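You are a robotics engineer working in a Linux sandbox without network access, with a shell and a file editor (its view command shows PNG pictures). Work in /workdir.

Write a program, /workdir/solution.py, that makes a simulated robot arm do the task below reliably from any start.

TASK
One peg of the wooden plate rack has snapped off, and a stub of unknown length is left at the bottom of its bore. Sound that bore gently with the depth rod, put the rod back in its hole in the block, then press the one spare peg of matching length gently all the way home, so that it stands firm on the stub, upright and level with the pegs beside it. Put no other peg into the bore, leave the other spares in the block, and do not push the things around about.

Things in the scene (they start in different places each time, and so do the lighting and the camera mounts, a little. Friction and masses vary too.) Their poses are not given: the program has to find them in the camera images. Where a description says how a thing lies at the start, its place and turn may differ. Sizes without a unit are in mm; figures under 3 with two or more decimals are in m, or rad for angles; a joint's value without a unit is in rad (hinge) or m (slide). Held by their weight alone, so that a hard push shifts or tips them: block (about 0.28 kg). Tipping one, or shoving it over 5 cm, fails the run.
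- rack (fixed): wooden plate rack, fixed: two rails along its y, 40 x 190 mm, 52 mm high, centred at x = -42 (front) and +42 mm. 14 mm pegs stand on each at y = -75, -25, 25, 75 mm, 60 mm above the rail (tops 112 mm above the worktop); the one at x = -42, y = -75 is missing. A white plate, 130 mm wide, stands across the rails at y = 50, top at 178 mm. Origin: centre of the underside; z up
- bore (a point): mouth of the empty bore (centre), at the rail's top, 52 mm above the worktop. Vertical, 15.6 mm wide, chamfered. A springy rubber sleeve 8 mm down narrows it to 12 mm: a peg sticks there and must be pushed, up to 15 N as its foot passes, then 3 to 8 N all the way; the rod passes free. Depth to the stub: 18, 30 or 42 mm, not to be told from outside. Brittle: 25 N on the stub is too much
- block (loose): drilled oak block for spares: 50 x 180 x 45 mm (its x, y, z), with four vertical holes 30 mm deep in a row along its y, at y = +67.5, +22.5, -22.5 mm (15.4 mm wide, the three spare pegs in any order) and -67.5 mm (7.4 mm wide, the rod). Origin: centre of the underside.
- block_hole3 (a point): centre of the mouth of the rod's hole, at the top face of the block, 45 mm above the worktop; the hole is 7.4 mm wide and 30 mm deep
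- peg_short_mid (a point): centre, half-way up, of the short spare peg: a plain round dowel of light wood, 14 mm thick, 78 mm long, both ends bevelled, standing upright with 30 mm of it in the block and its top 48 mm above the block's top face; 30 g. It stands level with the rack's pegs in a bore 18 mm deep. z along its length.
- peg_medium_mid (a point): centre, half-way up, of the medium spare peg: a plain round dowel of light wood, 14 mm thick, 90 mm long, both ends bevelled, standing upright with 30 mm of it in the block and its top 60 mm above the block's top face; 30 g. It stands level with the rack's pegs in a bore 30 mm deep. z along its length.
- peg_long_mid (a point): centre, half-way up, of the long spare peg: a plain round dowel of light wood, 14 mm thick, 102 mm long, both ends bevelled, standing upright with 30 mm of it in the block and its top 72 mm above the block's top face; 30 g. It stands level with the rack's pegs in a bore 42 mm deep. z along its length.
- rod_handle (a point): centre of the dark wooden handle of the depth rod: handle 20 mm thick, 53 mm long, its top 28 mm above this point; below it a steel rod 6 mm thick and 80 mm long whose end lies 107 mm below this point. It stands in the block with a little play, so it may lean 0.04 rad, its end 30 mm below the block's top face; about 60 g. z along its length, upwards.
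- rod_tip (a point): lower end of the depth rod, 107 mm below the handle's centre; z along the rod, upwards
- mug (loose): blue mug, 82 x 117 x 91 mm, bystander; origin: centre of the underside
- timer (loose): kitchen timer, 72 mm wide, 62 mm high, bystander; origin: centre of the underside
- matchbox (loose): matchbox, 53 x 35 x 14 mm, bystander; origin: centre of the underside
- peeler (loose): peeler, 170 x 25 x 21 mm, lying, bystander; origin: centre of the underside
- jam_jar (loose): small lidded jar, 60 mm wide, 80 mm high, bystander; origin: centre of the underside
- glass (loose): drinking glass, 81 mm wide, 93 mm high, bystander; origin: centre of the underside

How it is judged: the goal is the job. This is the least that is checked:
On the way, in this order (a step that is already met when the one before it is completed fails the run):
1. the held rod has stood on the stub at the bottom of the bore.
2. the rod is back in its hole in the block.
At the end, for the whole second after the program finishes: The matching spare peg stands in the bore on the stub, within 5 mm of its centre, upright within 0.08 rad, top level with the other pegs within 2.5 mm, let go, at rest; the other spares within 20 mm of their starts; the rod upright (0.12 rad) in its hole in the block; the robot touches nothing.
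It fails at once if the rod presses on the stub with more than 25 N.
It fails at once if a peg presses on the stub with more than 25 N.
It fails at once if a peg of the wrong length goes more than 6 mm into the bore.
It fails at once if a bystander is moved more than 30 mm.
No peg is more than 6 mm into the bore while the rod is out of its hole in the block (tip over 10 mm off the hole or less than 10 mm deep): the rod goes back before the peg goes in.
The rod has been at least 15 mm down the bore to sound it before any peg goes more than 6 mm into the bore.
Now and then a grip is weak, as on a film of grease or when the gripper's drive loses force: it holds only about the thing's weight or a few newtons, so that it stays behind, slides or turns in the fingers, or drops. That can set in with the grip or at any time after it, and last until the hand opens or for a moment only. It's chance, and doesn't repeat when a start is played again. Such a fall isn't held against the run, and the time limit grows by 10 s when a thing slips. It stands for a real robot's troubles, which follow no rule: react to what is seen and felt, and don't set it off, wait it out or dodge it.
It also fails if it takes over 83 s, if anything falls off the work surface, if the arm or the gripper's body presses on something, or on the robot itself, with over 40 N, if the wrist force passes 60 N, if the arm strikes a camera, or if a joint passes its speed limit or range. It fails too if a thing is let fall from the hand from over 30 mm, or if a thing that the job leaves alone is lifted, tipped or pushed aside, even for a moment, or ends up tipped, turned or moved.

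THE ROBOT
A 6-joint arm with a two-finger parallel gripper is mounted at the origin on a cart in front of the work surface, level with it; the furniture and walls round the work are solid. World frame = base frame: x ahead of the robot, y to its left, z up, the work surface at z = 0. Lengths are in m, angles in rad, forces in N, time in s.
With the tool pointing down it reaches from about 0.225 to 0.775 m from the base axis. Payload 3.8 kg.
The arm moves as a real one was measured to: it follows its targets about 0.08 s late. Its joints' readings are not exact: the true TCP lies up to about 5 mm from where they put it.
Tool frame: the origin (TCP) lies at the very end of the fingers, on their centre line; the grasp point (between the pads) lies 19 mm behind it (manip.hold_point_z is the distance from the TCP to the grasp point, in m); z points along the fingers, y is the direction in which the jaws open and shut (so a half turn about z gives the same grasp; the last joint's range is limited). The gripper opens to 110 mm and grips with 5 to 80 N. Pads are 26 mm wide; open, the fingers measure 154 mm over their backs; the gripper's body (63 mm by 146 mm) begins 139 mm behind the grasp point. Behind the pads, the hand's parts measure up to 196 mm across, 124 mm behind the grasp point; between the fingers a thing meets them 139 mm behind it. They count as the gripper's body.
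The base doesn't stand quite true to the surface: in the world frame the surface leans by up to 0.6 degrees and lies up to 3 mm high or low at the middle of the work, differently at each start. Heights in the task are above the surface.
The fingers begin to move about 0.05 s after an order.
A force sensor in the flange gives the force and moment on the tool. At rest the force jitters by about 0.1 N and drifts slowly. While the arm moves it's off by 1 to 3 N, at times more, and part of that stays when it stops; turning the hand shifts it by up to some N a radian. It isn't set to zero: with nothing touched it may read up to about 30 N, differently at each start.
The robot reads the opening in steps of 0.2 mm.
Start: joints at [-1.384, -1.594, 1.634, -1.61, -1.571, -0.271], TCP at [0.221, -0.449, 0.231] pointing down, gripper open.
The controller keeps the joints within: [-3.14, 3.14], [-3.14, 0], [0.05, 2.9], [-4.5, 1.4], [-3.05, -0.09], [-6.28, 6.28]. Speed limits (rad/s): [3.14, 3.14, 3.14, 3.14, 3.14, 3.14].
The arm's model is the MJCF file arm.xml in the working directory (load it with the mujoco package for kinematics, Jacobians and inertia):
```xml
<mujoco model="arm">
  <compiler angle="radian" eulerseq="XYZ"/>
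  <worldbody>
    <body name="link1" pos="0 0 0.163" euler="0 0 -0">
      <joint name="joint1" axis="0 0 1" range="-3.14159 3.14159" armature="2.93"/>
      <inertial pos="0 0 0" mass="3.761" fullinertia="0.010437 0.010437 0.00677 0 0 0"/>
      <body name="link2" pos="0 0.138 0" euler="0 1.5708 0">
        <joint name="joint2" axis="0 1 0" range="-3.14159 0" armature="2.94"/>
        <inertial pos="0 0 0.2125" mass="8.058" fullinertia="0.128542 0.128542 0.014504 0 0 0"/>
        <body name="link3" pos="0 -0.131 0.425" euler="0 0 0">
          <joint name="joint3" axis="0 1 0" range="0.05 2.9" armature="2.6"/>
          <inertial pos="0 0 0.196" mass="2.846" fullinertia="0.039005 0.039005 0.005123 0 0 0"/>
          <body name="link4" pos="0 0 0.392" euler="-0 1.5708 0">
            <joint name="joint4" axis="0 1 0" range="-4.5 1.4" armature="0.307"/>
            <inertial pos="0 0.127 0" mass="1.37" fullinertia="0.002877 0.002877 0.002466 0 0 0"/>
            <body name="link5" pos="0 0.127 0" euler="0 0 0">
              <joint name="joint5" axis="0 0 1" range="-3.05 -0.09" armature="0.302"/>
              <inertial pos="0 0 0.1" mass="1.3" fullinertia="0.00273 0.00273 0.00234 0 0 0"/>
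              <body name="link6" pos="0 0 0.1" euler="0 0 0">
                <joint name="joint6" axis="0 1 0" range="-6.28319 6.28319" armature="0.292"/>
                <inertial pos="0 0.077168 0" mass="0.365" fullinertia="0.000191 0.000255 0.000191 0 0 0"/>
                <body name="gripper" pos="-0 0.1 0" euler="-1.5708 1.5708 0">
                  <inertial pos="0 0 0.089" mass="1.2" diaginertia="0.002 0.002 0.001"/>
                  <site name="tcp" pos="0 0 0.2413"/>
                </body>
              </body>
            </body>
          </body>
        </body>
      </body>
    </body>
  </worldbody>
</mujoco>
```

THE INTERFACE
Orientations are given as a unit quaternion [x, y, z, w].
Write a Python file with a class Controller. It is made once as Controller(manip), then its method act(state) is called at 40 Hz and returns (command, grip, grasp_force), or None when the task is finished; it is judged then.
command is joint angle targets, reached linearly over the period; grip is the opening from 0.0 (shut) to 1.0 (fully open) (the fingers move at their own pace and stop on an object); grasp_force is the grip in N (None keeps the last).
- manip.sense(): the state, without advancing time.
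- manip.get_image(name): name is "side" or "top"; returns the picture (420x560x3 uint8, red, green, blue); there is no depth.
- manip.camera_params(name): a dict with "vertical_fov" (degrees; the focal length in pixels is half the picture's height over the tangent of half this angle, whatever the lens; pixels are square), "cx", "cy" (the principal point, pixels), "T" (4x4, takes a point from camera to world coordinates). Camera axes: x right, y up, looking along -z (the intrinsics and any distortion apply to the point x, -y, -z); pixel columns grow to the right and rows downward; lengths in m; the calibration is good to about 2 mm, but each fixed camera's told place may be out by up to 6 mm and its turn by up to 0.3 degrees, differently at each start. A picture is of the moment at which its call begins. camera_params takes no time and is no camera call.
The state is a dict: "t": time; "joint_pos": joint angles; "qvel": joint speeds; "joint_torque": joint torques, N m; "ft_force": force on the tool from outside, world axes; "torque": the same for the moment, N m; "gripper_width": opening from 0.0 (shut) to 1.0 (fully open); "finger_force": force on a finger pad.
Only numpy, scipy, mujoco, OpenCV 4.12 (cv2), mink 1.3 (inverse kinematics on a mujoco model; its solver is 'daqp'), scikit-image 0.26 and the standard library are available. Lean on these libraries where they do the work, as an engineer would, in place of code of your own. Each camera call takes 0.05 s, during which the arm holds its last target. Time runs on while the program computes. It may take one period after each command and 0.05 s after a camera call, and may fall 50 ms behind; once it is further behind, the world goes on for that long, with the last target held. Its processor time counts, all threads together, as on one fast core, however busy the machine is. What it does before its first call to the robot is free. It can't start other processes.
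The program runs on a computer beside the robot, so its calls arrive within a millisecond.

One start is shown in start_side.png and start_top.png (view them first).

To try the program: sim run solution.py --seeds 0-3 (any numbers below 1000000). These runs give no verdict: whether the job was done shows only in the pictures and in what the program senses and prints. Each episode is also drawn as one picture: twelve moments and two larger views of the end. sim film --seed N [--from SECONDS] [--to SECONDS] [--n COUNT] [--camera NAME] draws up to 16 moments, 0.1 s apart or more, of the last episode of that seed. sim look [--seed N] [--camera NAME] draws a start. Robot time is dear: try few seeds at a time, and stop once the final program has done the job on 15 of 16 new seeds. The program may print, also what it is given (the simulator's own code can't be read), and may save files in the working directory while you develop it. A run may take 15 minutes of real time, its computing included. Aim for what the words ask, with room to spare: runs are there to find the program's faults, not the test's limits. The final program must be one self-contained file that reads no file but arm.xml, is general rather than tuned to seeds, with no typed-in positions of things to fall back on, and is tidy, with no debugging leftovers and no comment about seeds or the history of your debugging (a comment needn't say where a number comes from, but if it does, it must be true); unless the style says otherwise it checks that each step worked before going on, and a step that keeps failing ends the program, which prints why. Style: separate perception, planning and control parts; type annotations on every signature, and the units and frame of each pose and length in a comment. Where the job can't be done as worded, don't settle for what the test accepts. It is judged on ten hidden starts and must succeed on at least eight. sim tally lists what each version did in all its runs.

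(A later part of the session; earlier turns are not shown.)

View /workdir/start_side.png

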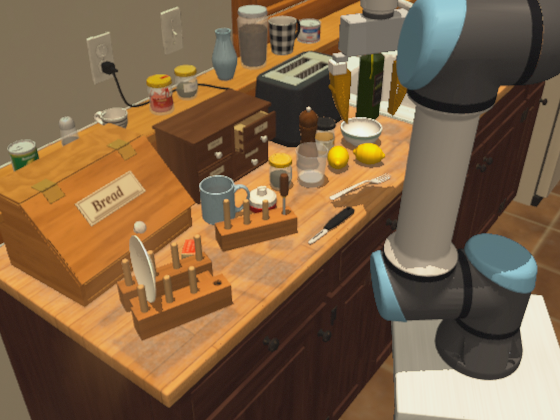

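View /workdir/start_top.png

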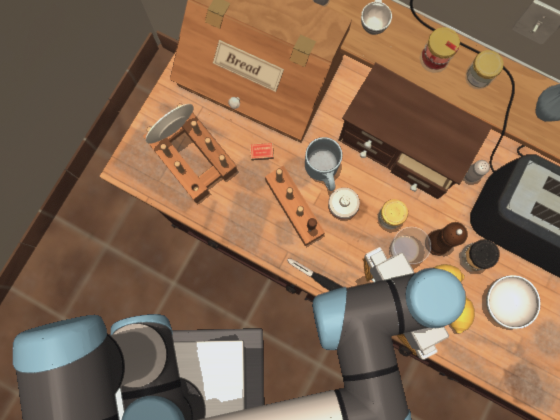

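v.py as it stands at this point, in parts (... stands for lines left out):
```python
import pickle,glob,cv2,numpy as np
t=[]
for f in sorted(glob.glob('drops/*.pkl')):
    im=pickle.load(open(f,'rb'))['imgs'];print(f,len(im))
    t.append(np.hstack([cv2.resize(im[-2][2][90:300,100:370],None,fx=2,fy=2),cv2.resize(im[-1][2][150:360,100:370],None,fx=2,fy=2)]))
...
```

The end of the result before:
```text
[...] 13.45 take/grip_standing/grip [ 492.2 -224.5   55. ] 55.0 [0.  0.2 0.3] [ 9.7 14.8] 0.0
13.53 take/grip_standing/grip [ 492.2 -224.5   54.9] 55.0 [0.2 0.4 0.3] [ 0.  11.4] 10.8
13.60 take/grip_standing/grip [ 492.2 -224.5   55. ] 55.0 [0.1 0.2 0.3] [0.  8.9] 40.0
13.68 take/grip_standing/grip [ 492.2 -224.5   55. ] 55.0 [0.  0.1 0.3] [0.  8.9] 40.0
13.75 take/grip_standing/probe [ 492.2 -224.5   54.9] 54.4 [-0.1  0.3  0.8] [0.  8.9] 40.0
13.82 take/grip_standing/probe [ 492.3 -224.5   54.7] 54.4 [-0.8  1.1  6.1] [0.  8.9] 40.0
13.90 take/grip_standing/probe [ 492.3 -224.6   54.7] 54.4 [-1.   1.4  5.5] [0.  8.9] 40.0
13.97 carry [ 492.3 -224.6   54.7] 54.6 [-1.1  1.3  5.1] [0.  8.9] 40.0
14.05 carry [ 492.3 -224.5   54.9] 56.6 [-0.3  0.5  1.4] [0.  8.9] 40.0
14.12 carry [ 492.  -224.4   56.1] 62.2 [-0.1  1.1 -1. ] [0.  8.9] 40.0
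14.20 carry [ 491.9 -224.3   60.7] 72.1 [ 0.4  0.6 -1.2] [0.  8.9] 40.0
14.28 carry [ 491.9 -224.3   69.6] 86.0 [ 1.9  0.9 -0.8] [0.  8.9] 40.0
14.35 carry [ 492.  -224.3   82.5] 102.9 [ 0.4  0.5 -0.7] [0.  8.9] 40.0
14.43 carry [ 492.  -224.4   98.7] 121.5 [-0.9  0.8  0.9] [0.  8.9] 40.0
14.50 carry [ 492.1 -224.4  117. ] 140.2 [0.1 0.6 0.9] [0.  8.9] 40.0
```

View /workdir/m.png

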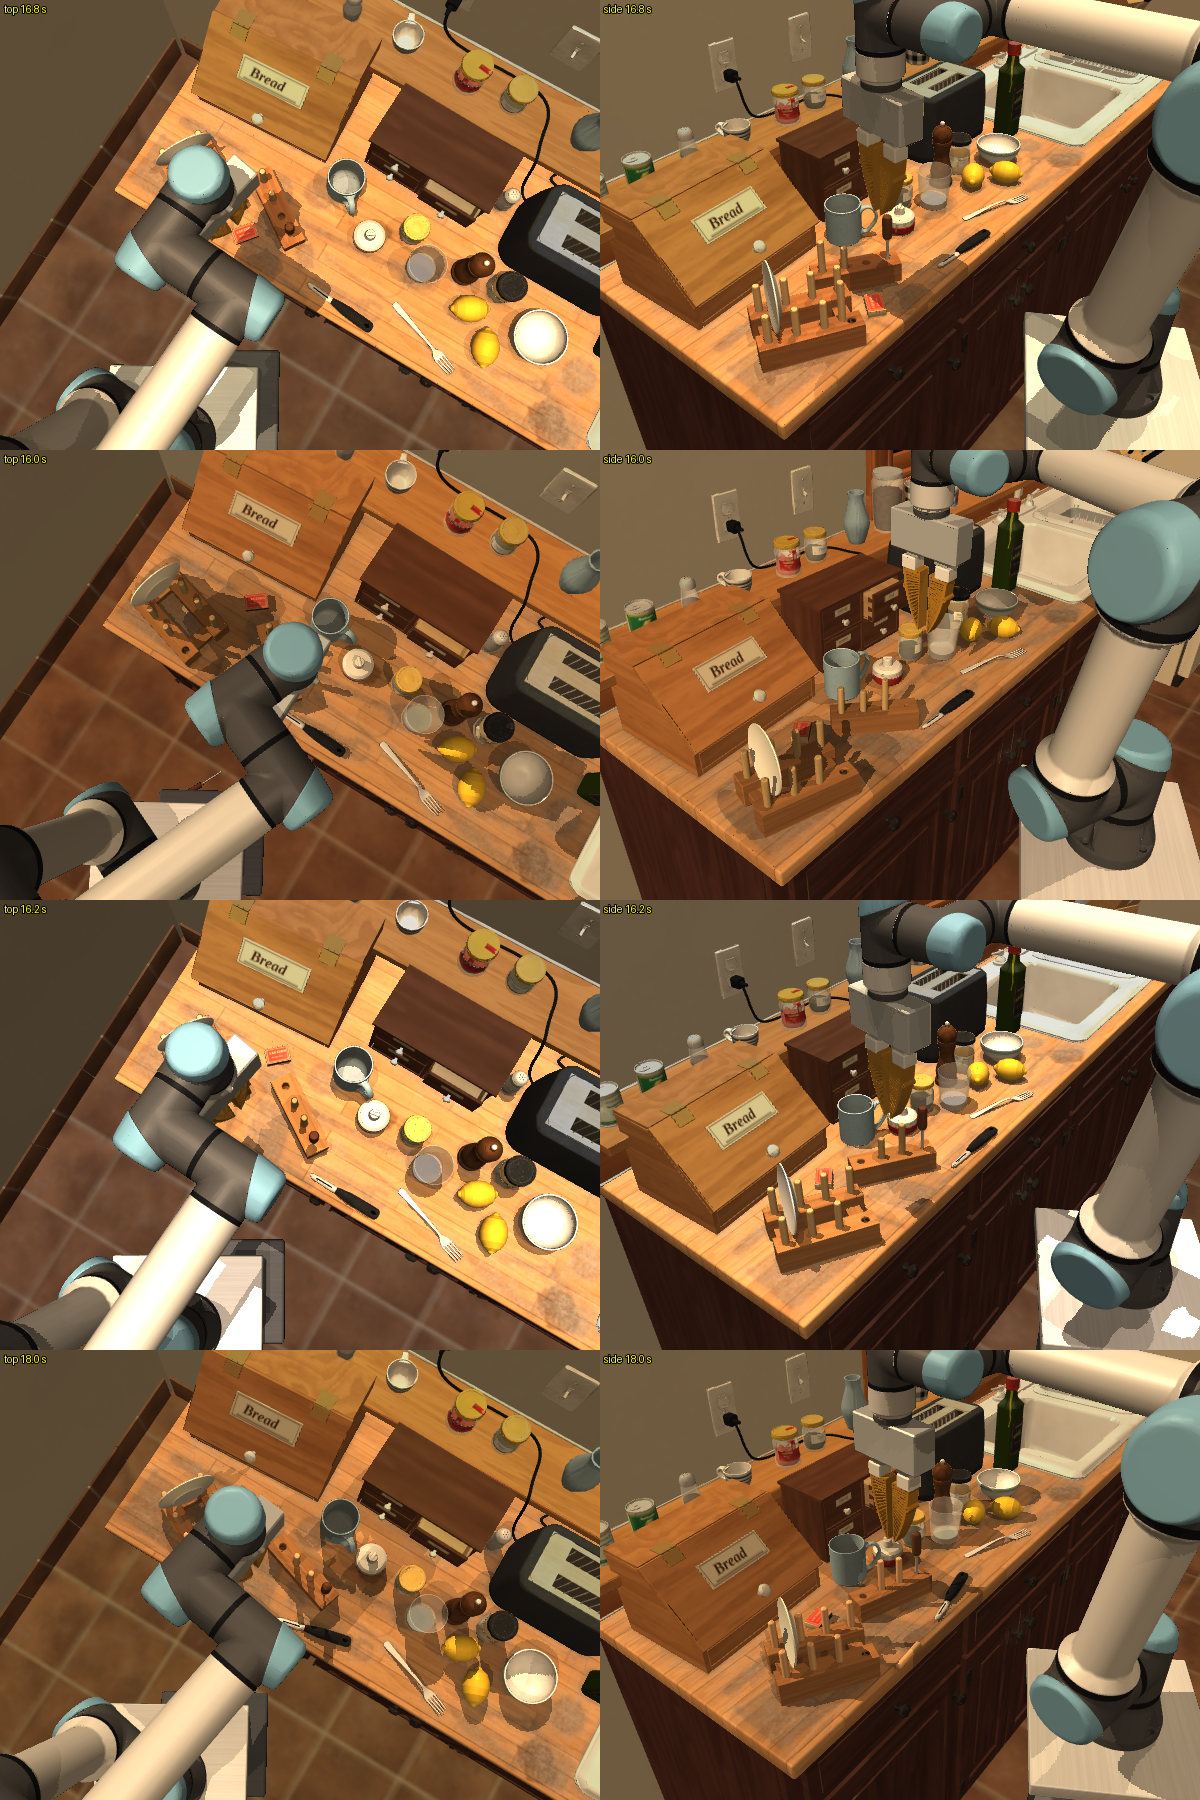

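```bash
cd /workdir; python - <<'E'
s=open('solution.py').read()
def rep(a,b):
    global s
    assert s.count(a)==1,(a,s.count(a)); s=s.replace(a,b)
def between(a,b,new):
    global s
    i=s.index(a);j=s.index(b,i) if b else len(s); s=s[:i]+new+s[j:]

rep("from typing import Any, Callable, Generator","from typing import Any, Generator")
rep("STEEL_RADIUS = 0.003\n","")
rep("HANDLE = ROD_HOLE","BLOCK_SPOT = ROD_HOLE + [0.0, 0.012, 0.0]  # bare wood between the rod's hole and the spares\nHANDLE = ROD_HOLE")
rep('''        poses, self.discs = zip(*(find_thing(top, discs, contrast, t) for t in (RACK, BLOCK)))
''','''        rack, rack_discs = find_thing(top, discs, contrast, RACK)
        others = abs(top.camera.at_height(discs, RACK_PEG_TOP) - place(rack, RACK_PEG_TOP * UP))
        others = np.linalg.norm(others, axis=1) > 0.09
        block, block_discs = find_thing(top, discs[others], contrast[others], BLOCK)
        poses, self.discs = (rack, block), (rack_discs, block_discs)
'''.replace("others = abs(top.camera.at_height(discs, RACK_PEG_TOP) - place(rack, RACK_PEG_TOP * UP))\n        others = np.linalg.norm(others, axis=1) > 0.09",
"on_rack = (top.camera.at_height(discs, RACK_PEG_TOP) - place(rack, 0 * UP)) @ yaw_matrix(rack[2])\n        others = np.any(abs(on_rack[:, :2]) > [0.062, 0.095], axis=1)"))

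between("def see_rod_tip","\n\n# =====",'''def see_rod(image: Array, camera: Camera, tcp: Array, rot: Array, reach: float
            ) -> Optional[tuple[float, float]]:
    """The held rod in a side picture: its tip's x (m, tool frame) and its lean (rad, about tool y).

    tcp (m, world) and rot (tool to world) are the tool's pose, and reach is the tip's z (m, tool
    frame). The jaws keep the rod in the tool's x-z plane, where its steel shows as a grey line
    against warm wood. None means that no such line stands out.
    """
    grey = (image[..., 2] + 5.0) / (image[..., 0] + 5.0)
    z = np.arange(max(0.022, reach - 0.058), reach - 0.002, 0.002)  # m, tool frame

    def ridge(tip_x: Array, lean: Array) -> Array:
        x = tip_x[..., None] + np.tan(lean)[..., None] * (z - reach)
        pixels = camera.project(tcp + x[..., None] * rot[:, 0] + z[:, None] * rot[:, 2])
        middle, left, right = (sample(grey, pixels + [d, 0.0]) for d in (0.0, -2.5, 2.5))
        return np.tanh(np.maximum(middle - np.maximum(left, right), 0) / 0.4).mean(axis=-1)

    at_pads, lean = np.mgrid[-0.012:0.0121:0.001, -0.4:0.401:0.02].reshape(2, -1)
    tip_x = at_pads + np.tan(lean) * reach
    best = np.argmax(ridge(tip_x, lean))
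    tip_x, lean = np.mgrid[-0.002:0.0021:0.0002, -0.05:0.051:0.01].reshape(2, -1) + [
        [tip_x[best]], [lean[best]]]
    score = ridge(tip_x, lean)
    if score.max() < 0.15:
        return None
    weight = np.maximum(score - 0.8 * score.max(), 0)
    return float(np.average(tip_x, weights=weight)), float(np.average(lean, weights=weight))
''')

rep('''    duration = max(0.15, np.sqrt(5.8 * distance / acceleration), 0.95 * angle, 0.7 * np.sqrt(angle))
''','''    swing = abs(np.angle(complex(*goal[:2]) / complex(*pos[:2])))  # rad, about the base's axis
    duration = max(0.15, np.sqrt(5.8 * distance / acceleration), 0.7 * np.sqrt(angle),
                   0.85 * angle + swing)  # the last joint makes both the turn and the swing
''')
rep('''    return list(zip(pos + share * (goal - pos), Rotation.from_rotvec(share * turn).as_matrix() @ rot))
''','''    rots = Rotation.from_rotvec(share * turn).as_matrix() @ rot
    return list(zip(pos + share * (goal - pos), rots))
''')
rep('''ROD_OVERLAP = 0.043  # m of the rod's top that lie between the fingers
PEG_OVERLAP = 0.035  # m of a peg's top that lie between the fingers
''','')
rep('''class Kinematics:''','''@dataclass
class Hold:
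    """How a round thing is held. Lengths are in m."""

    thickness: float
    overlap: float  # how much of its top lies between the fingers
    tip: Array  # its lower end, tool frame
    lean: float = 0.0  # rad, of its axis from the tool's z about the tool's y

    @staticmethod
    def rod() -> Hold:
        return Hold(2 * HANDLE_RADIUS, 0.043, np.array([0.0, 0.0, ROD_LENGTH - 0.043]))

    @staticmethod
    def peg(length: float) -> Hold:
        return Hold(2 * PEG_RADIUS, 0.035, np.array([0.0, 0.0, length - 0.035]))

    def upright(self, rot: Array) -> Array:
        """A downward tool-to-world rotation, tilted so that the thing hangs straight."""
        return rot @ Rotation.from_rotvec([0.0, -self.lean, 0.0]).as_matrix()


class Kinematics:''')

# ---- Arm
rep('''    def tick(self) -> Steps[None]:''','''    @property
    def gripping_firmly(self) -> bool:
        return self.finger_force > 0.5 * FIRM_GRIP

    def tick(self) -> Steps[None]:''')
rep("self.width < self.held_width - 0.008","self.width < 0.4 * self.held_width")
between("    def grip(self","    def centre_on",'''    def grip(self, thickness: float) -> Steps[bool]:
        """Grip a thing of this thickness (m); False if the jaws do not close firmly on one."""
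        self.opening, self.grip_force = 0.0, FIRM_GRIP
        yield from self.wait(0.25)
        gripped = 0.5 * thickness < self.width < thickness + 0.002
        self.held_width = thickness if gripped else 0.0
        return gripped and self.gripping_firmly

''')
rep("return abs(self.width - thickness + 0.002) < 0.003","return 0.6 * thickness < self.width < thickness + 0.001")
rep('''    def move_to_height(self''','''    def move_over(self, point: Array, rot: Optional[Array] = None) -> Steps[None]:
        """Go level to above or below point."""
        yield from self.move(np.array([*point[:2], self.target[2]]), rot)

    def move_to_height(self''')

between("class Job:","class Controller:",'''class Job:
    """The steps of the task, each checked before the next. Points are in m in the world frame."""

    def __init__(self, manip: Any, arm: Arm) -> None:
        self.manip = manip
        self.arm = arm
        self.hold = Hold.rod()
        self.scene: Scene
        self.rack_yaw: float  # rad, world: the tool's x at the rack

    def run(self) -> Steps[None]:
        self.survey()
        yield from self.feel_neighbour()
        depth = yield from self.measure_depth()
        length = PEG_LENGTHS[BORE_DEPTHS.index(depth)]
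        hole = yield from self.find_spare(length)
        yield from self.bring_peg(hole, length)
        yield from self.seat_peg(length, depth)
        yield from self.arm.move_to_height(self.travel_height)
        yield from self.arm.wait(0.2)
        print(f"Done: the bore is {1000 * depth:.0f} mm deep, and the {1000 * length:.0f} mm peg "
              "stands level with its neighbour.")

    # ---- Finding things ----

    def picture(self, name: str) -> Array:
        return self.manip.get_image(name).astype(np.float32)

    def survey(self) -> None:
        """Find the rack and the block in the pictures."""
        images = {name: self.picture(name) for name in ("top", "side")}
        views = [View(image, Camera.from_params(self.manip.camera_params(name), len(image)))
                 for name, image in images.items()]
        self.scene = Scene(*views)
        self.rack_yaw = nearest_yaw(self.scene.yaw(RACK) + np.pi / 2, self.arm.yaw)

    @property
    def rack_rot(self) -> Array:
        """Tool-to-world rotation at the rack: the jaws move across the row of pegs."""
        return pointing_down(self.rack_yaw)

    @property
    def block_rot(self) -> Array:
        """Tool-to-world rotation at the block: the jaws move across the row of spares."""
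        return pointing_down(nearest_yaw(self.scene.yaw(BLOCK) + np.pi / 2, self.rack_yaw))

    @property
    def travel_height(self) -> float:
        """Height (m, world) at which the empty hand passes over the pegs and the rod."""
        return self.scene.to_world(BLOCK, TRAVEL_HEIGHT * UP)[2]

    def hole_floor(self, y: float) -> Array:
        """Centre of the floor of the block's hole at y (m, block frame)."""
        return self.scene.to_world(BLOCK, np.array([0.0, y, HOLE_FLOOR]))

    def feel_neighbour(self) -> Steps[None]:
        """Tie the pictures to the arm: pinch the bore's neighbour crosswise and touch its top."""
        arm, scene = self.arm, self.scene
        turn = np.copysign(np.pi / 4, np.sin(arm.yaw - self.rack_yaw))
        arm.opening = 0.048
        yield from arm.move(scene.to_world(RACK, NEIGHBOUR) + 0.075 * UP,
                            pointing_down(self.rack_yaw + turn))
        for side in (1, -1, 1, -1):
            top, rot = scene.to_world(RACK, NEIGHBOUR), pointing_down(self.rack_yaw + side * turn)
            jaws = rot[:, 1]
            yield from arm.move(top - 0.018 * UP, rot)
            centred = yield from arm.centre_on(2 * PEG_RADIUS)
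            felt = arm.pos @ jaws
            yield from arm.open(0.046)
            if centred:
                scene.add_touch(RACK, NEIGHBOUR, jaws, felt)
            # A large correction means that the pinch before it caught the peg by the pads' edge.
            if centred and len(scene.touches) == 2 and abs(felt - top @ jaws) < 0.009:
                break
            scene.touches = scene.touches[-1:] if centred else []
        else:
            raise StepFailed("the rack's peg is not where the pictures put it")
        top = scene.to_world(RACK, NEIGHBOUR)
        yield from arm.move(top + 0.011 * UP)
        touched = yield from self.feel_top(top[2] + 0.006, top[2] - 0.012)
        if touched is None:
            raise StepFailed("the top of the rack's peg cannot be felt")
        scene.add_touch(RACK, NEIGHBOUR, UP, touched)

    def feel_top(self, slow_from: float, lowest: float) -> Steps[Optional[float]]:
        """Height (m, world) of what the shut fingers meet on the way down to lowest, if anything."""
        arm = self.arm
        yield from arm.shut()
        touched = yield from arm.probe(lowest, slow_from)
        if touched is not None:
            yield from arm.move_to_height(touched + 0.005)
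        return touched

    def feel_standing(self, foot: Array, length: float) -> Steps[Optional[float]]:
        """Height (m, world) of the top of the thing that stands at foot, if it has this length (m)."""
        arm = self.arm
        above = foot + (max(length, *PEG_LENGTHS) + 0.007) * UP
        arm.opening = 0.0
        yield from arm.travel(above, self.block_rot, self.travel_height)
        top = foot[2] + length
        touched = yield from self.feel_top(top + 0.005, top - 0.006)
        return touched if touched is not None and abs(touched - top) < 0.0055 else None

    # ---- Holding things ----

    def take(self, foot: Array, hold: Hold) -> Steps[None]:
        """Grip the thing that stands in the block with its lower end at foot."""
        self.hold = hold
        self.arm.opening = hold.thickness + GRIP_CLEARANCE
        yield from self.arm.move_over(foot, self.block_rot)
        yield from self.grip_standing(foot[2] + hold.tip[2])

    def grip_standing(self, height: float) -> Steps[None]:
        """Grip a standing thing with the TCP at height (m, world), and check that the grip holds."""
        arm, thickness = self.arm, self.hold.thickness
        for _ in range(4):
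            yield from arm.open(thickness + GRIP_CLEARANCE)
            yield from arm.move_to_height(height)
            yield from arm.close_softly()
            if (yield from arm.grip(thickness)):
                resisted = yield from arm.probe(height - 0.002)
                if resisted is not None and arm.gripping_firmly:
                    return
            print("The grip does not hold; gripping again.")
        raise StepFailed("no grip holds")

    def tcp_for(self, point: Array) -> Array:
        """TCP position that puts the held thing's lower end at point."""
        return point - self.arm.target_rot @ self.hold.tip

    def carry(self, point: Array, rot: Array) -> Steps[None]:
        """Bring the held thing over point, high enough to clear things even if it slides down."""
        arm, scene, hold = self.arm, self.scene, self.hold
        tops = np.vstack([scene.to_world(RACK, RACK_PEGS),
                          scene.to_world(BLOCK, spare_tops(scene.lengths))])
        tops = tops[np.linalg.norm(tops[:, :2] - arm.target[:2], axis=1) > 0.01]
        # Should it slide all the way on to the wood below, it still stands between the fingers.
        room = hold.overlap - 0.008
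        height = clear_height(arm.target, point, tops, scene.to_world(RACK, BORE)[2]) + room
        rot = hold.upright(rot)
        hang = rot @ hold.tip
        yield from arm.travel(point + room * UP - hang, rot, height - hang[2])

    def touch_down(self, spot: Array, slack: float = 0.005) -> Steps[bool]:
        """Set the held thing on spot to learn how far it sticks out; False if the grip gives.

        It may stick out by up to slack (m) less than is known. If the grip gives, the thing is
        pushed back into the hand and so ends up on the spot as well.
        """
        arm = self.arm
        goal = self.tcp_for(spot)
        yield from arm.move_over(goal)
        touched = yield from arm.probe(goal[2] - slack, goal[2] + 0.004)
        height = arm.pos[2] if touched is None else touched
        self.hold.tip += (goal[2] - height) * arm.target_rot[2]
        return touched is not None and arm.gripping_firmly

    def hover(self, point: Array, gap: float) -> Steps[None]:
        """Lift the held thing until its lower end is gap (m) higher than point, then go over it."""
        yield from self.arm.move_to_height(self.tcp_for(point)[2] + gap)
        yield from self.arm.move_over(self.tcp_for(point))

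    # ---- Sounding the bore ----

    def measure_depth(self) -> Steps[float]:
        """Fetch the rod, sound the bore and put the rod back. Returns the bore's depth (m)."""
        arm, foot, depth = self.arm, self.hole_floor(ROD_HOLE[1]), None
        yield from arm.move_to_height(self.travel_height)
        for _ in range(3):
            try:
                yield from self.take(foot, Hold.rod())
                depth = depth or (yield from self.sound())
                yield from self.return_rod()
                return depth
            except Dropped:
                print("The rod has left the fingers.")
                if (yield from self.feel_standing(foot, ROD_LENGTH)) is None:
                    raise StepFailed("the rod has fallen, and not into its hole") from None
        raise StepFailed("the rod keeps slipping out of the fingers")

    def sight_rod(self, rot: Array) -> Steps[None]:
        """See where the rod's tip is; if the rod has turned, tilt the hand from rot to right it."""
        arm, hold = self.arm, self.hold
        yield from arm.wait(0.15)
        seen = see_rod(self.picture("side"), self.scene.camera(SIDE), arm.pos, arm.rot, hold.tip[2])
        if seen is None:
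            return
        hold.tip[0], lean = seen
        if abs(lean - hold.lean) > 0.07:
            tip = arm.target + arm.target_rot @ hold.tip
            hold.lean = lean
            yield from arm.move(tip - hold.upright(rot) @ hold.tip, hold.upright(rot))

    def regrip_rod(self, spot: Array, rot: Array, slack: float) -> Steps[None]:
        """Renew the grip on the rod where it stands, too quickly for it to topple, and draw it up.

        It has slid up the fingers by at most slack (m); how far is then felt on spot.
        """
        arm, thickness = self.arm, self.hold.thickness
        print("The rod slides in the fingers; gripping again.")
        for clearance in (0.007, GRIP_CLEARANCE, GRIP_CLEARANCE):
            yield from arm.open(thickness + clearance)
            if (yield from arm.grip(thickness)) and (yield from arm.probe(arm.pos[2] - 0.002)):
                break
        else:
            raise StepFailed("no grip holds the rod")
        yield from arm.move_to_height(self.tcp_for(spot)[2] + 0.008)
        yield from self.sight_rod(rot)
        yield from self.touch_down(spot, slack + 0.005)

    def sound(self) -> Steps[float]:
        """The bore's depth (m): the stub's height against the rail's, felt before and after."""
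        arm = self.arm
        mouth, spot = self.scene.to_world(RACK, np.array([BORE, RAIL_SPOT]))
        yield from self.carry(spot, self.rack_rot)
        yield from self.touch_down(spot)
        misses = 0
        for _ in range(5):
            yield from self.hover(mouth, 0.005)
            yield from self.sight_rod(self.rack_rot)
            goal = self.tcp_for(mouth + 0.003 * self.rack_rot[:, :2] @ SEARCH[misses])
            yield from arm.move(goal + 0.002 * UP)
            touched = yield from arm.probe(goal[2] - max(BORE_DEPTHS) - 0.004)
            if touched is None or not arm.gripping_firmly:
                yield from self.regrip_rod(spot, self.rack_rot, np.ptp(BORE_DEPTHS) + 0.006)
                continue
            yield from arm.move_to_height(goal[2] + 0.005)
            reach = self.hold.tip[2]
            yield from self.touch_down(spot)
            depth = closest(goal[2] - touched, BORE_DEPTHS, 0.003)
            if abs(self.hold.tip[2] - reach) > 0.0015:
                print("The rod has moved in the fingers; sounding again.")
            elif depth is None:
                misses += 1
            else:
                return depth
        raise StepFailed("the bore gives no clear depth")

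    def return_rod(self) -> Steps[None]:
        """Stand the rod on the floor of its hole, and let go."""
        arm, rot = self.arm, self.block_rot
        mouth, spot = self.scene.to_world(BLOCK, np.array([ROD_HOLE, BLOCK_SPOT]))
        yield from self.carry(spot, rot)
        yield from self.touch_down(spot)
        misses, sighted = 0, False
        for _ in SEARCH:
            if not sighted:
                yield from self.hover(mouth, 0.005)
                yield from self.sight_rod(rot)
            goal = self.tcp_for(mouth + 0.0011 * rot[:, :2] @ SEARCH[misses])
            yield from arm.move(goal + 0.002 * UP)
            floor = goal[2] - HOLE_DEPTH
            touched = yield from arm.probe(goal[2] - 0.006)
            if touched is None:
                touched = yield from arm.probe(floor - 0.003, floor + 0.005)
            sighted = touched is not None
            if touched is None:
                yield from self.regrip_rod(spot, rot, HOLE_DEPTH + 0.005)
            elif touched < floor + 0.005:
                yield from arm.move_to_height(touched + 0.0003)
                yield from arm.open(self.hold.thickness + GRIP_CLEARANCE)
                return
            elif touched < goal[2] - 0.004:
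                yield from arm.move_to_height(touched + HOLE_DEPTH + 0.005)
                yield from self.touch_down(spot)
                sighted = False
            else:
                yield from arm.move_to_height(goal[2] + 0.002)
                misses += 1
        raise StepFailed("the rod does not go back into its hole")

    # ---- Fitting the peg ----

    def find_spare(self, length: float) -> Steps[int]:
        """The hole whose spare has this length (m), confirmed by touching the spare's top."""
        for hole in np.argsort([abs(n - length) for n in self.scene.lengths]):
            touched = yield from self.feel_standing(self.hole_floor(PEG_HOLES_Y[hole]), length)
            if touched is not None:
                self.scene.add_touch(BLOCK, spare_tops((length,) * 3)[hole], UP, touched)
                return int(hole)
        raise StepFailed("no spare has the right length")

    def bring_peg(self, hole: int, length: float) -> Steps[None]:
        """Take the spare of this length (m) from its hole and stand it on the rail, held firmly."""
        arm, foot = self.arm, self.hole_floor(PEG_HOLES_Y[hole])
        spot = self.scene.to_world(RACK, RAIL_SPOT)
        for _ in range(3):
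            try:
                yield from self.take(foot, Hold.peg(length))
                yield from self.carry(spot, self.rack_rot)
                firm = yield from self.touch_down(spot)
                break
            except Dropped:
                print("The peg has left the fingers.")
                if (yield from self.feel_standing(foot, length)) is None:
                    raise StepFailed("the peg has fallen, and not into its hole") from None
        else:
            raise StepFailed("the peg keeps slipping out of the fingers")
        fresh = Hold.peg(length)
        if not firm or abs(self.hold.tip[2] - fresh.tip[2]) > 0.008:
            print("The peg slides in the fingers; gripping again.")
            yield from arm.move_to_height(arm.pos[2] + 0.0003)
            self.hold = fresh
            yield from self.grip_standing(self.tcp_for(spot)[2])

    def enter_bore(self) -> Steps[Array]:
        """Set the held peg into the bore's mouth. Returns the free force reading (N, world)."""
        arm, mouth = self.arm, self.scene.to_world(RACK, BORE)
        for step in SEARCH:
            yield from self.hover(mouth + 0.002 * self.rack_rot[:, :2] @ step, 0.0025)
            zero = yield from arm.resting_force()
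            if (yield from arm.press(self.tcp_for(mouth)[2] - 0.005, zero, 7.0, SLOW)):
                return zero
        raise StepFailed("the peg does not enter the bore")

    def press_home(self, depth: float, zero: Array) -> Steps[bool]:
        """Push the held peg through the sleeve; True if the stub is felt at depth (m).

        zero is the free force reading (N, world). The force allowed falls as the stub comes near.
        """
        arm = self.arm
        mouth = self.tcp_for(self.scene.to_world(RACK, BORE))[2]
        yield from arm.press(mouth - SLEEVE_DEPTH - 0.005, zero, 19.0, SLOW)
        yield from arm.press(mouth - depth + 0.002, zero, 16.0, SLOW)
        yield from arm.press(mouth - depth - 0.002, zero, 13.0, 0.003)
        arm.target = arm.pos.copy()
        return abs(mouth - depth - arm.pos[2]) < 0.0015

    def seat_peg(self, length: float, depth: float) -> Steps[None]:
        """Press the held peg depth (m) down the bore, until its top is felt to be level."""
        arm = self.arm
        level = self.scene.to_world(RACK, np.array([*BORE[:2], RACK_PEG_TOP]))[2]
        zero = yield from self.enter_bore()
        for _ in range(4):
            home = yield from self.press_home(depth, zero)
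            yield from arm.open(self.hold.thickness + GRIP_CLEARANCE)
            yield from arm.move_to_height(level + (0.008 if home else depth + 0.004))
            top = yield from self.feel_top(level + 0.004, level - 0.005)
            if top is None or top < level - 0.002:
                raise StepFailed("the peg does not stand at the height of the others")
            if top < level + 0.0015:
                return
            print(f"The peg stands {1000 * (top - level):.1f} mm proud; pressing again.")
            self.hold = Hold.peg(length)
            yield from arm.open(self.hold.thickness + GRIP_CLEARANCE)
            yield from arm.move_to_height(top - self.hold.overlap)
            zero = yield from arm.resting_force()
            yield from arm.close_softly()
            yield from arm.grip(self.hold.thickness)
        raise StepFailed("the peg does not go home")


''')
rep('''        except (StepFailed, Dropped) as reason:
            print(f"Stopped: {reason!r}")
''','''        except StepFailed as reason:
            print(f"Stopped: {reason}.")
''')
rep('''class Dropped(Exception):''','''class Dropped(StepFailed):''')
rep("            raise Dropped\n",'            raise Dropped("the held thing has left the fingers")\n')
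rep("SOFT_GRIP, FIRM_GRIP","GRIP_CLEARANCE = 0.016  # m by which the jaws open wider than a thing\nSOFT_GRIP, FIRM_GRIP")
rep('''    @property
    def gripping_firmly''','''    @property
    def yaw(self) -> float:
        """Direction of the tool's x (rad, world)."""
        return float(np.arctan2(self.rot[1, 0], self.rot[0, 0]))

    @property
    def gripping_firmly''')
rep('''    def close_softly(self''','''    def shut(self) -> Steps[None]:
        """Close the empty jaws, to feel with the fingertips."""
        self.opening, self.grip_force = 0.0, SOFT_GRIP
        for _ in range(40):
            yield from self.tick()
            if self.width < 0.001 and self.finger_force < 0.1:
                return
        raise StepFailed("the fingers do not shut")

    def close_softly(self''')
open('solution.py','w').write(s)
E
cat > grab.py <<'E'
import numpy as np, pickle
class Controller:
    def __init__(s, manip): s.m=manip
    def act(s, st):
        d={}
        for n in ('side','top'): d[n]=s.m.get_image(n); d[n+'_p']=s.m.camera_params(n)
        pickle.dump(d,open(f"data/s{int(d['top_p']['T'][2,3]*1e7)}.pkl",'wb'))
E
sim run grab.py --seeds 30-53 | tail -1
cat > t5.py <<'E'
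import solution as S,pickle,glob,cv2,numpy as np
np.set_printoptions(precision=2,suppress=True,linewidth=200)
# rod sighting against the earlier logs
for f in sorted(glob.glob('old/r_*.pkl')):
    im=pickle.load(open(f,'rb'))['imgs'];sc=S.Scene(*[S.View(i[2],S.Camera.from_params(i[6],420)) for i in im[:2]]);o=[]
    for i in im[2:]:
        sc.x=i[5];r=S.see_rod(i[2].astype(np.float32),sc.camera(1),i[3],i[4],.0925);o.append(None if r is None else np.array(r)*[1000,1])
    print(f,o)
D=[pickle.load(open(f,'rb')) for f in sorted(glob.glob('data/s*.pkl'))]
for f in glob.glob('drops/*.pkl'):
    im=pickle.load(open(f,'rb'))['imgs'];D.append({'top':im[0][2],'top_p':im[0][6],'side':im[1][2],'side_p':im[1][6]})
import builtins
marg=[]
def mx(*a,**k):
    if 'key' in k:
        c=list(a[0]);v=sorted(((k['key'](x),i) for i,x in enumerate(c)),reverse=True);b=c[v[0][1]]
        if isinstance(b[0],np.ndarray): v2=[s for s,i in v if np.linalg.norm((c[i][0]-b[0])*[1,1,.1])>.01]
        else: v2=[v[1][0]]
        marg.append((round(float(v[0][0]),1),round(float(v2[0]),1) if v2 else None)+((int((b[1]>=0).sum()),) if isinstance(b[0],np.ndarray) else ()));return b
    return builtins.max(*a,**k)
S.max=mx;t=[]
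for n,d in enumerate(D):
    marg.clear();s=S.Scene(*[S.View(d[n],S.Camera.from_params(d[n+'_p'],420)) for n in('top','side')])
    print(n,marg[0],marg[1],marg[-1],s.x[:6],abs(s.x[6:]/s.SPREAD[6:]).max().round(1))
    v=cv2.resize(d['side'],None,fx=1.5,fy=1.5,interpolation=cv2.INTER_CUBIC);c=s.camera(1)
    for q in c.project(np.vstack([s.to_world(1,S.spare_tops(s.lengths)),s.to_world(0,S.RACK_PEGS),s.to_world(0,S.BORE),s.to_world(1,S.HANDLE)])): cv2.circle(v,tuple(int(x*16) for x in q*1.5+.25),24,(0,0,255),-1,cv2.LINE_AA,4)
    t.append(v[230:500,190:530])
t=t[-42:]
cv2.imwrite('m.png',np.vstack([np.hstack(t[i:i+6]) for i in range(0,len(t)-5,6)])[...,::-1])
E
OMP_NUM_THREADS=1 python t5.py
```

View /workdir/m.png

```text
24 run
old/r_493_318.pkl [array([-1.58, -0.01]), array([-0.15,  0.  ])]
old/r_548_255.pkl [array([-0.35,  0.01]), array([-0.89, -0.  ])]
old/r_550_241.pkl [array([-0.18,  0.03]), array([-0.71,  0.01])]
old/r_561_223.pkl [array([ 0.57, -0.02]), array([ 0.36, -0.02])]
old/r_565_305.pkl [array([ 1.33, -0.01]), array([ 1.16, -0.02])]
old/r_566_200.pkl [array([-0.68, -0.01]), array([-1.02, -0.  ])]
old/r_568_271.pkl [array([0.84, 0.01]), array([0.99, 0.01])]
old/r_569_213.pkl [array([0.01, 0.03]), array([-0.11,  0.02])]
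old/r_569_302.pkl [array([0.12, 0.04]), array([-1.17,  0.02])]
old/r_574_241.pkl [array([ 0.18, -0.01]), array([0.51, 0.  ])]
old/r_591_231.pkl [array([0.64, 0.01]), array([0.92, 0.  ])]
0 (5.5, 3.0, 5) (4.0, 2.4, 3) (27.5, 8.6) [ 0.57  0.01 -1.21  0.4  -0.27 -1.2 ] 0.9
1 (5.2, 2.9, 5) (3.3, 3.1, 3) (21.1, 9.2) [ 0.57 -0.   -1.01  0.45 -0.3  -0.96] 0.4
2 (5.3, 3.3, 5) (4.2, 2.0, 3) (26.9, 8.6) [ 0.49 -0.12 -0.91  0.42 -0.32 -0.95] 1.0
3 (5.1, 3.0, 5) (3.6, 2.2, 3) (26.4, 6.8) [ 0.55 -0.05 -0.91  0.47 -0.26 -1.01] 0.8
4 (5.2, 3.2, 5) (3.9, 2.4, 3) (27.1, 8.3) [ 0.53 -0.07 -0.96  0.39 -0.29 -0.9 ] 1.1
5 (4.8, 2.6, 5) (3.8, 2.3, 3) (27.4, 8.1) [ 0.58 -0.01 -0.99  0.47 -0.21 -1.25] 1.1
6 (5.0, 3.2, 5) (3.6, 2.3, 3) (24.9, 7.7) [ 0.51 -0.08 -0.99  0.44 -0.27 -1.12] 0.7
7 (5.1, 3.3, 5) (3.9, 2.6, 3) (25.6, 6.9) [ 0.6  -0.   -0.94  0.44 -0.23 -1.27] 0.9
8 (5.1, 3.3, 5) (4.3, 2.8, 3) (21.9, 9.1) [ 0.54 -0.07 -1.26  0.38 -0.31 -0.94] 0.4
9 (5.3, 3.2, 5) (3.3, 2.5, 3) (26.1, 9.1) [ 0.58 -0.02 -0.98  0.43 -0.28 -1.25] 0.7
10 (5.2, 2.8, 5) (4.1, 3.1, 3) (24.8, 5.3) [ 0.57 -0.05 -0.81  0.43 -0.27 -0.85] 0.9
11 (5.1, 2.9, 5) (3.1, 2.8, 3) (27.0, 7.4) [ 0.56  0.01 -0.89  0.52 -0.18 -1.27] 1.2
12 (5.1, 2.8, 5) (4.3, 2.5, 3) (25.4, 9.1) [ 0.6  -0.03 -0.99  0.4  -0.3  -1.24] 0.8
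Traceback (most recent call last):
  File "/workdir/t5.py", line 23, in <module>
    marg.clear();s=S.Scene(*[S.View(d[n],S.Camera.from_params(d[n+'_p'],420)) for n in('top','side')])
                   ~~~~~~~^^^^^^^^^^^^^^^^^^^^^^^^^^^^^^^^^^^^^^^^^^^^^^^^^^^^^^^^^^^^^^^^^^^^^^^^^^^^
  File "/workdir/solution.py", line 292, in __init__
    block, block_discs = find_thing(top, discs[others], contrast[others], BLOCK)
                         ~~~~~~~~~~^^^^^^^^^^^^^^^^^^^^^^^^^^^^^^^^^^^^^^^^^^^^^
  File "/workdir/solution.py", line 271, in find_thing
    raise StepFailed(f"the {name} is not to be seen in the top view")
solution.StepFailed: the block is not to be seen in the top view
```

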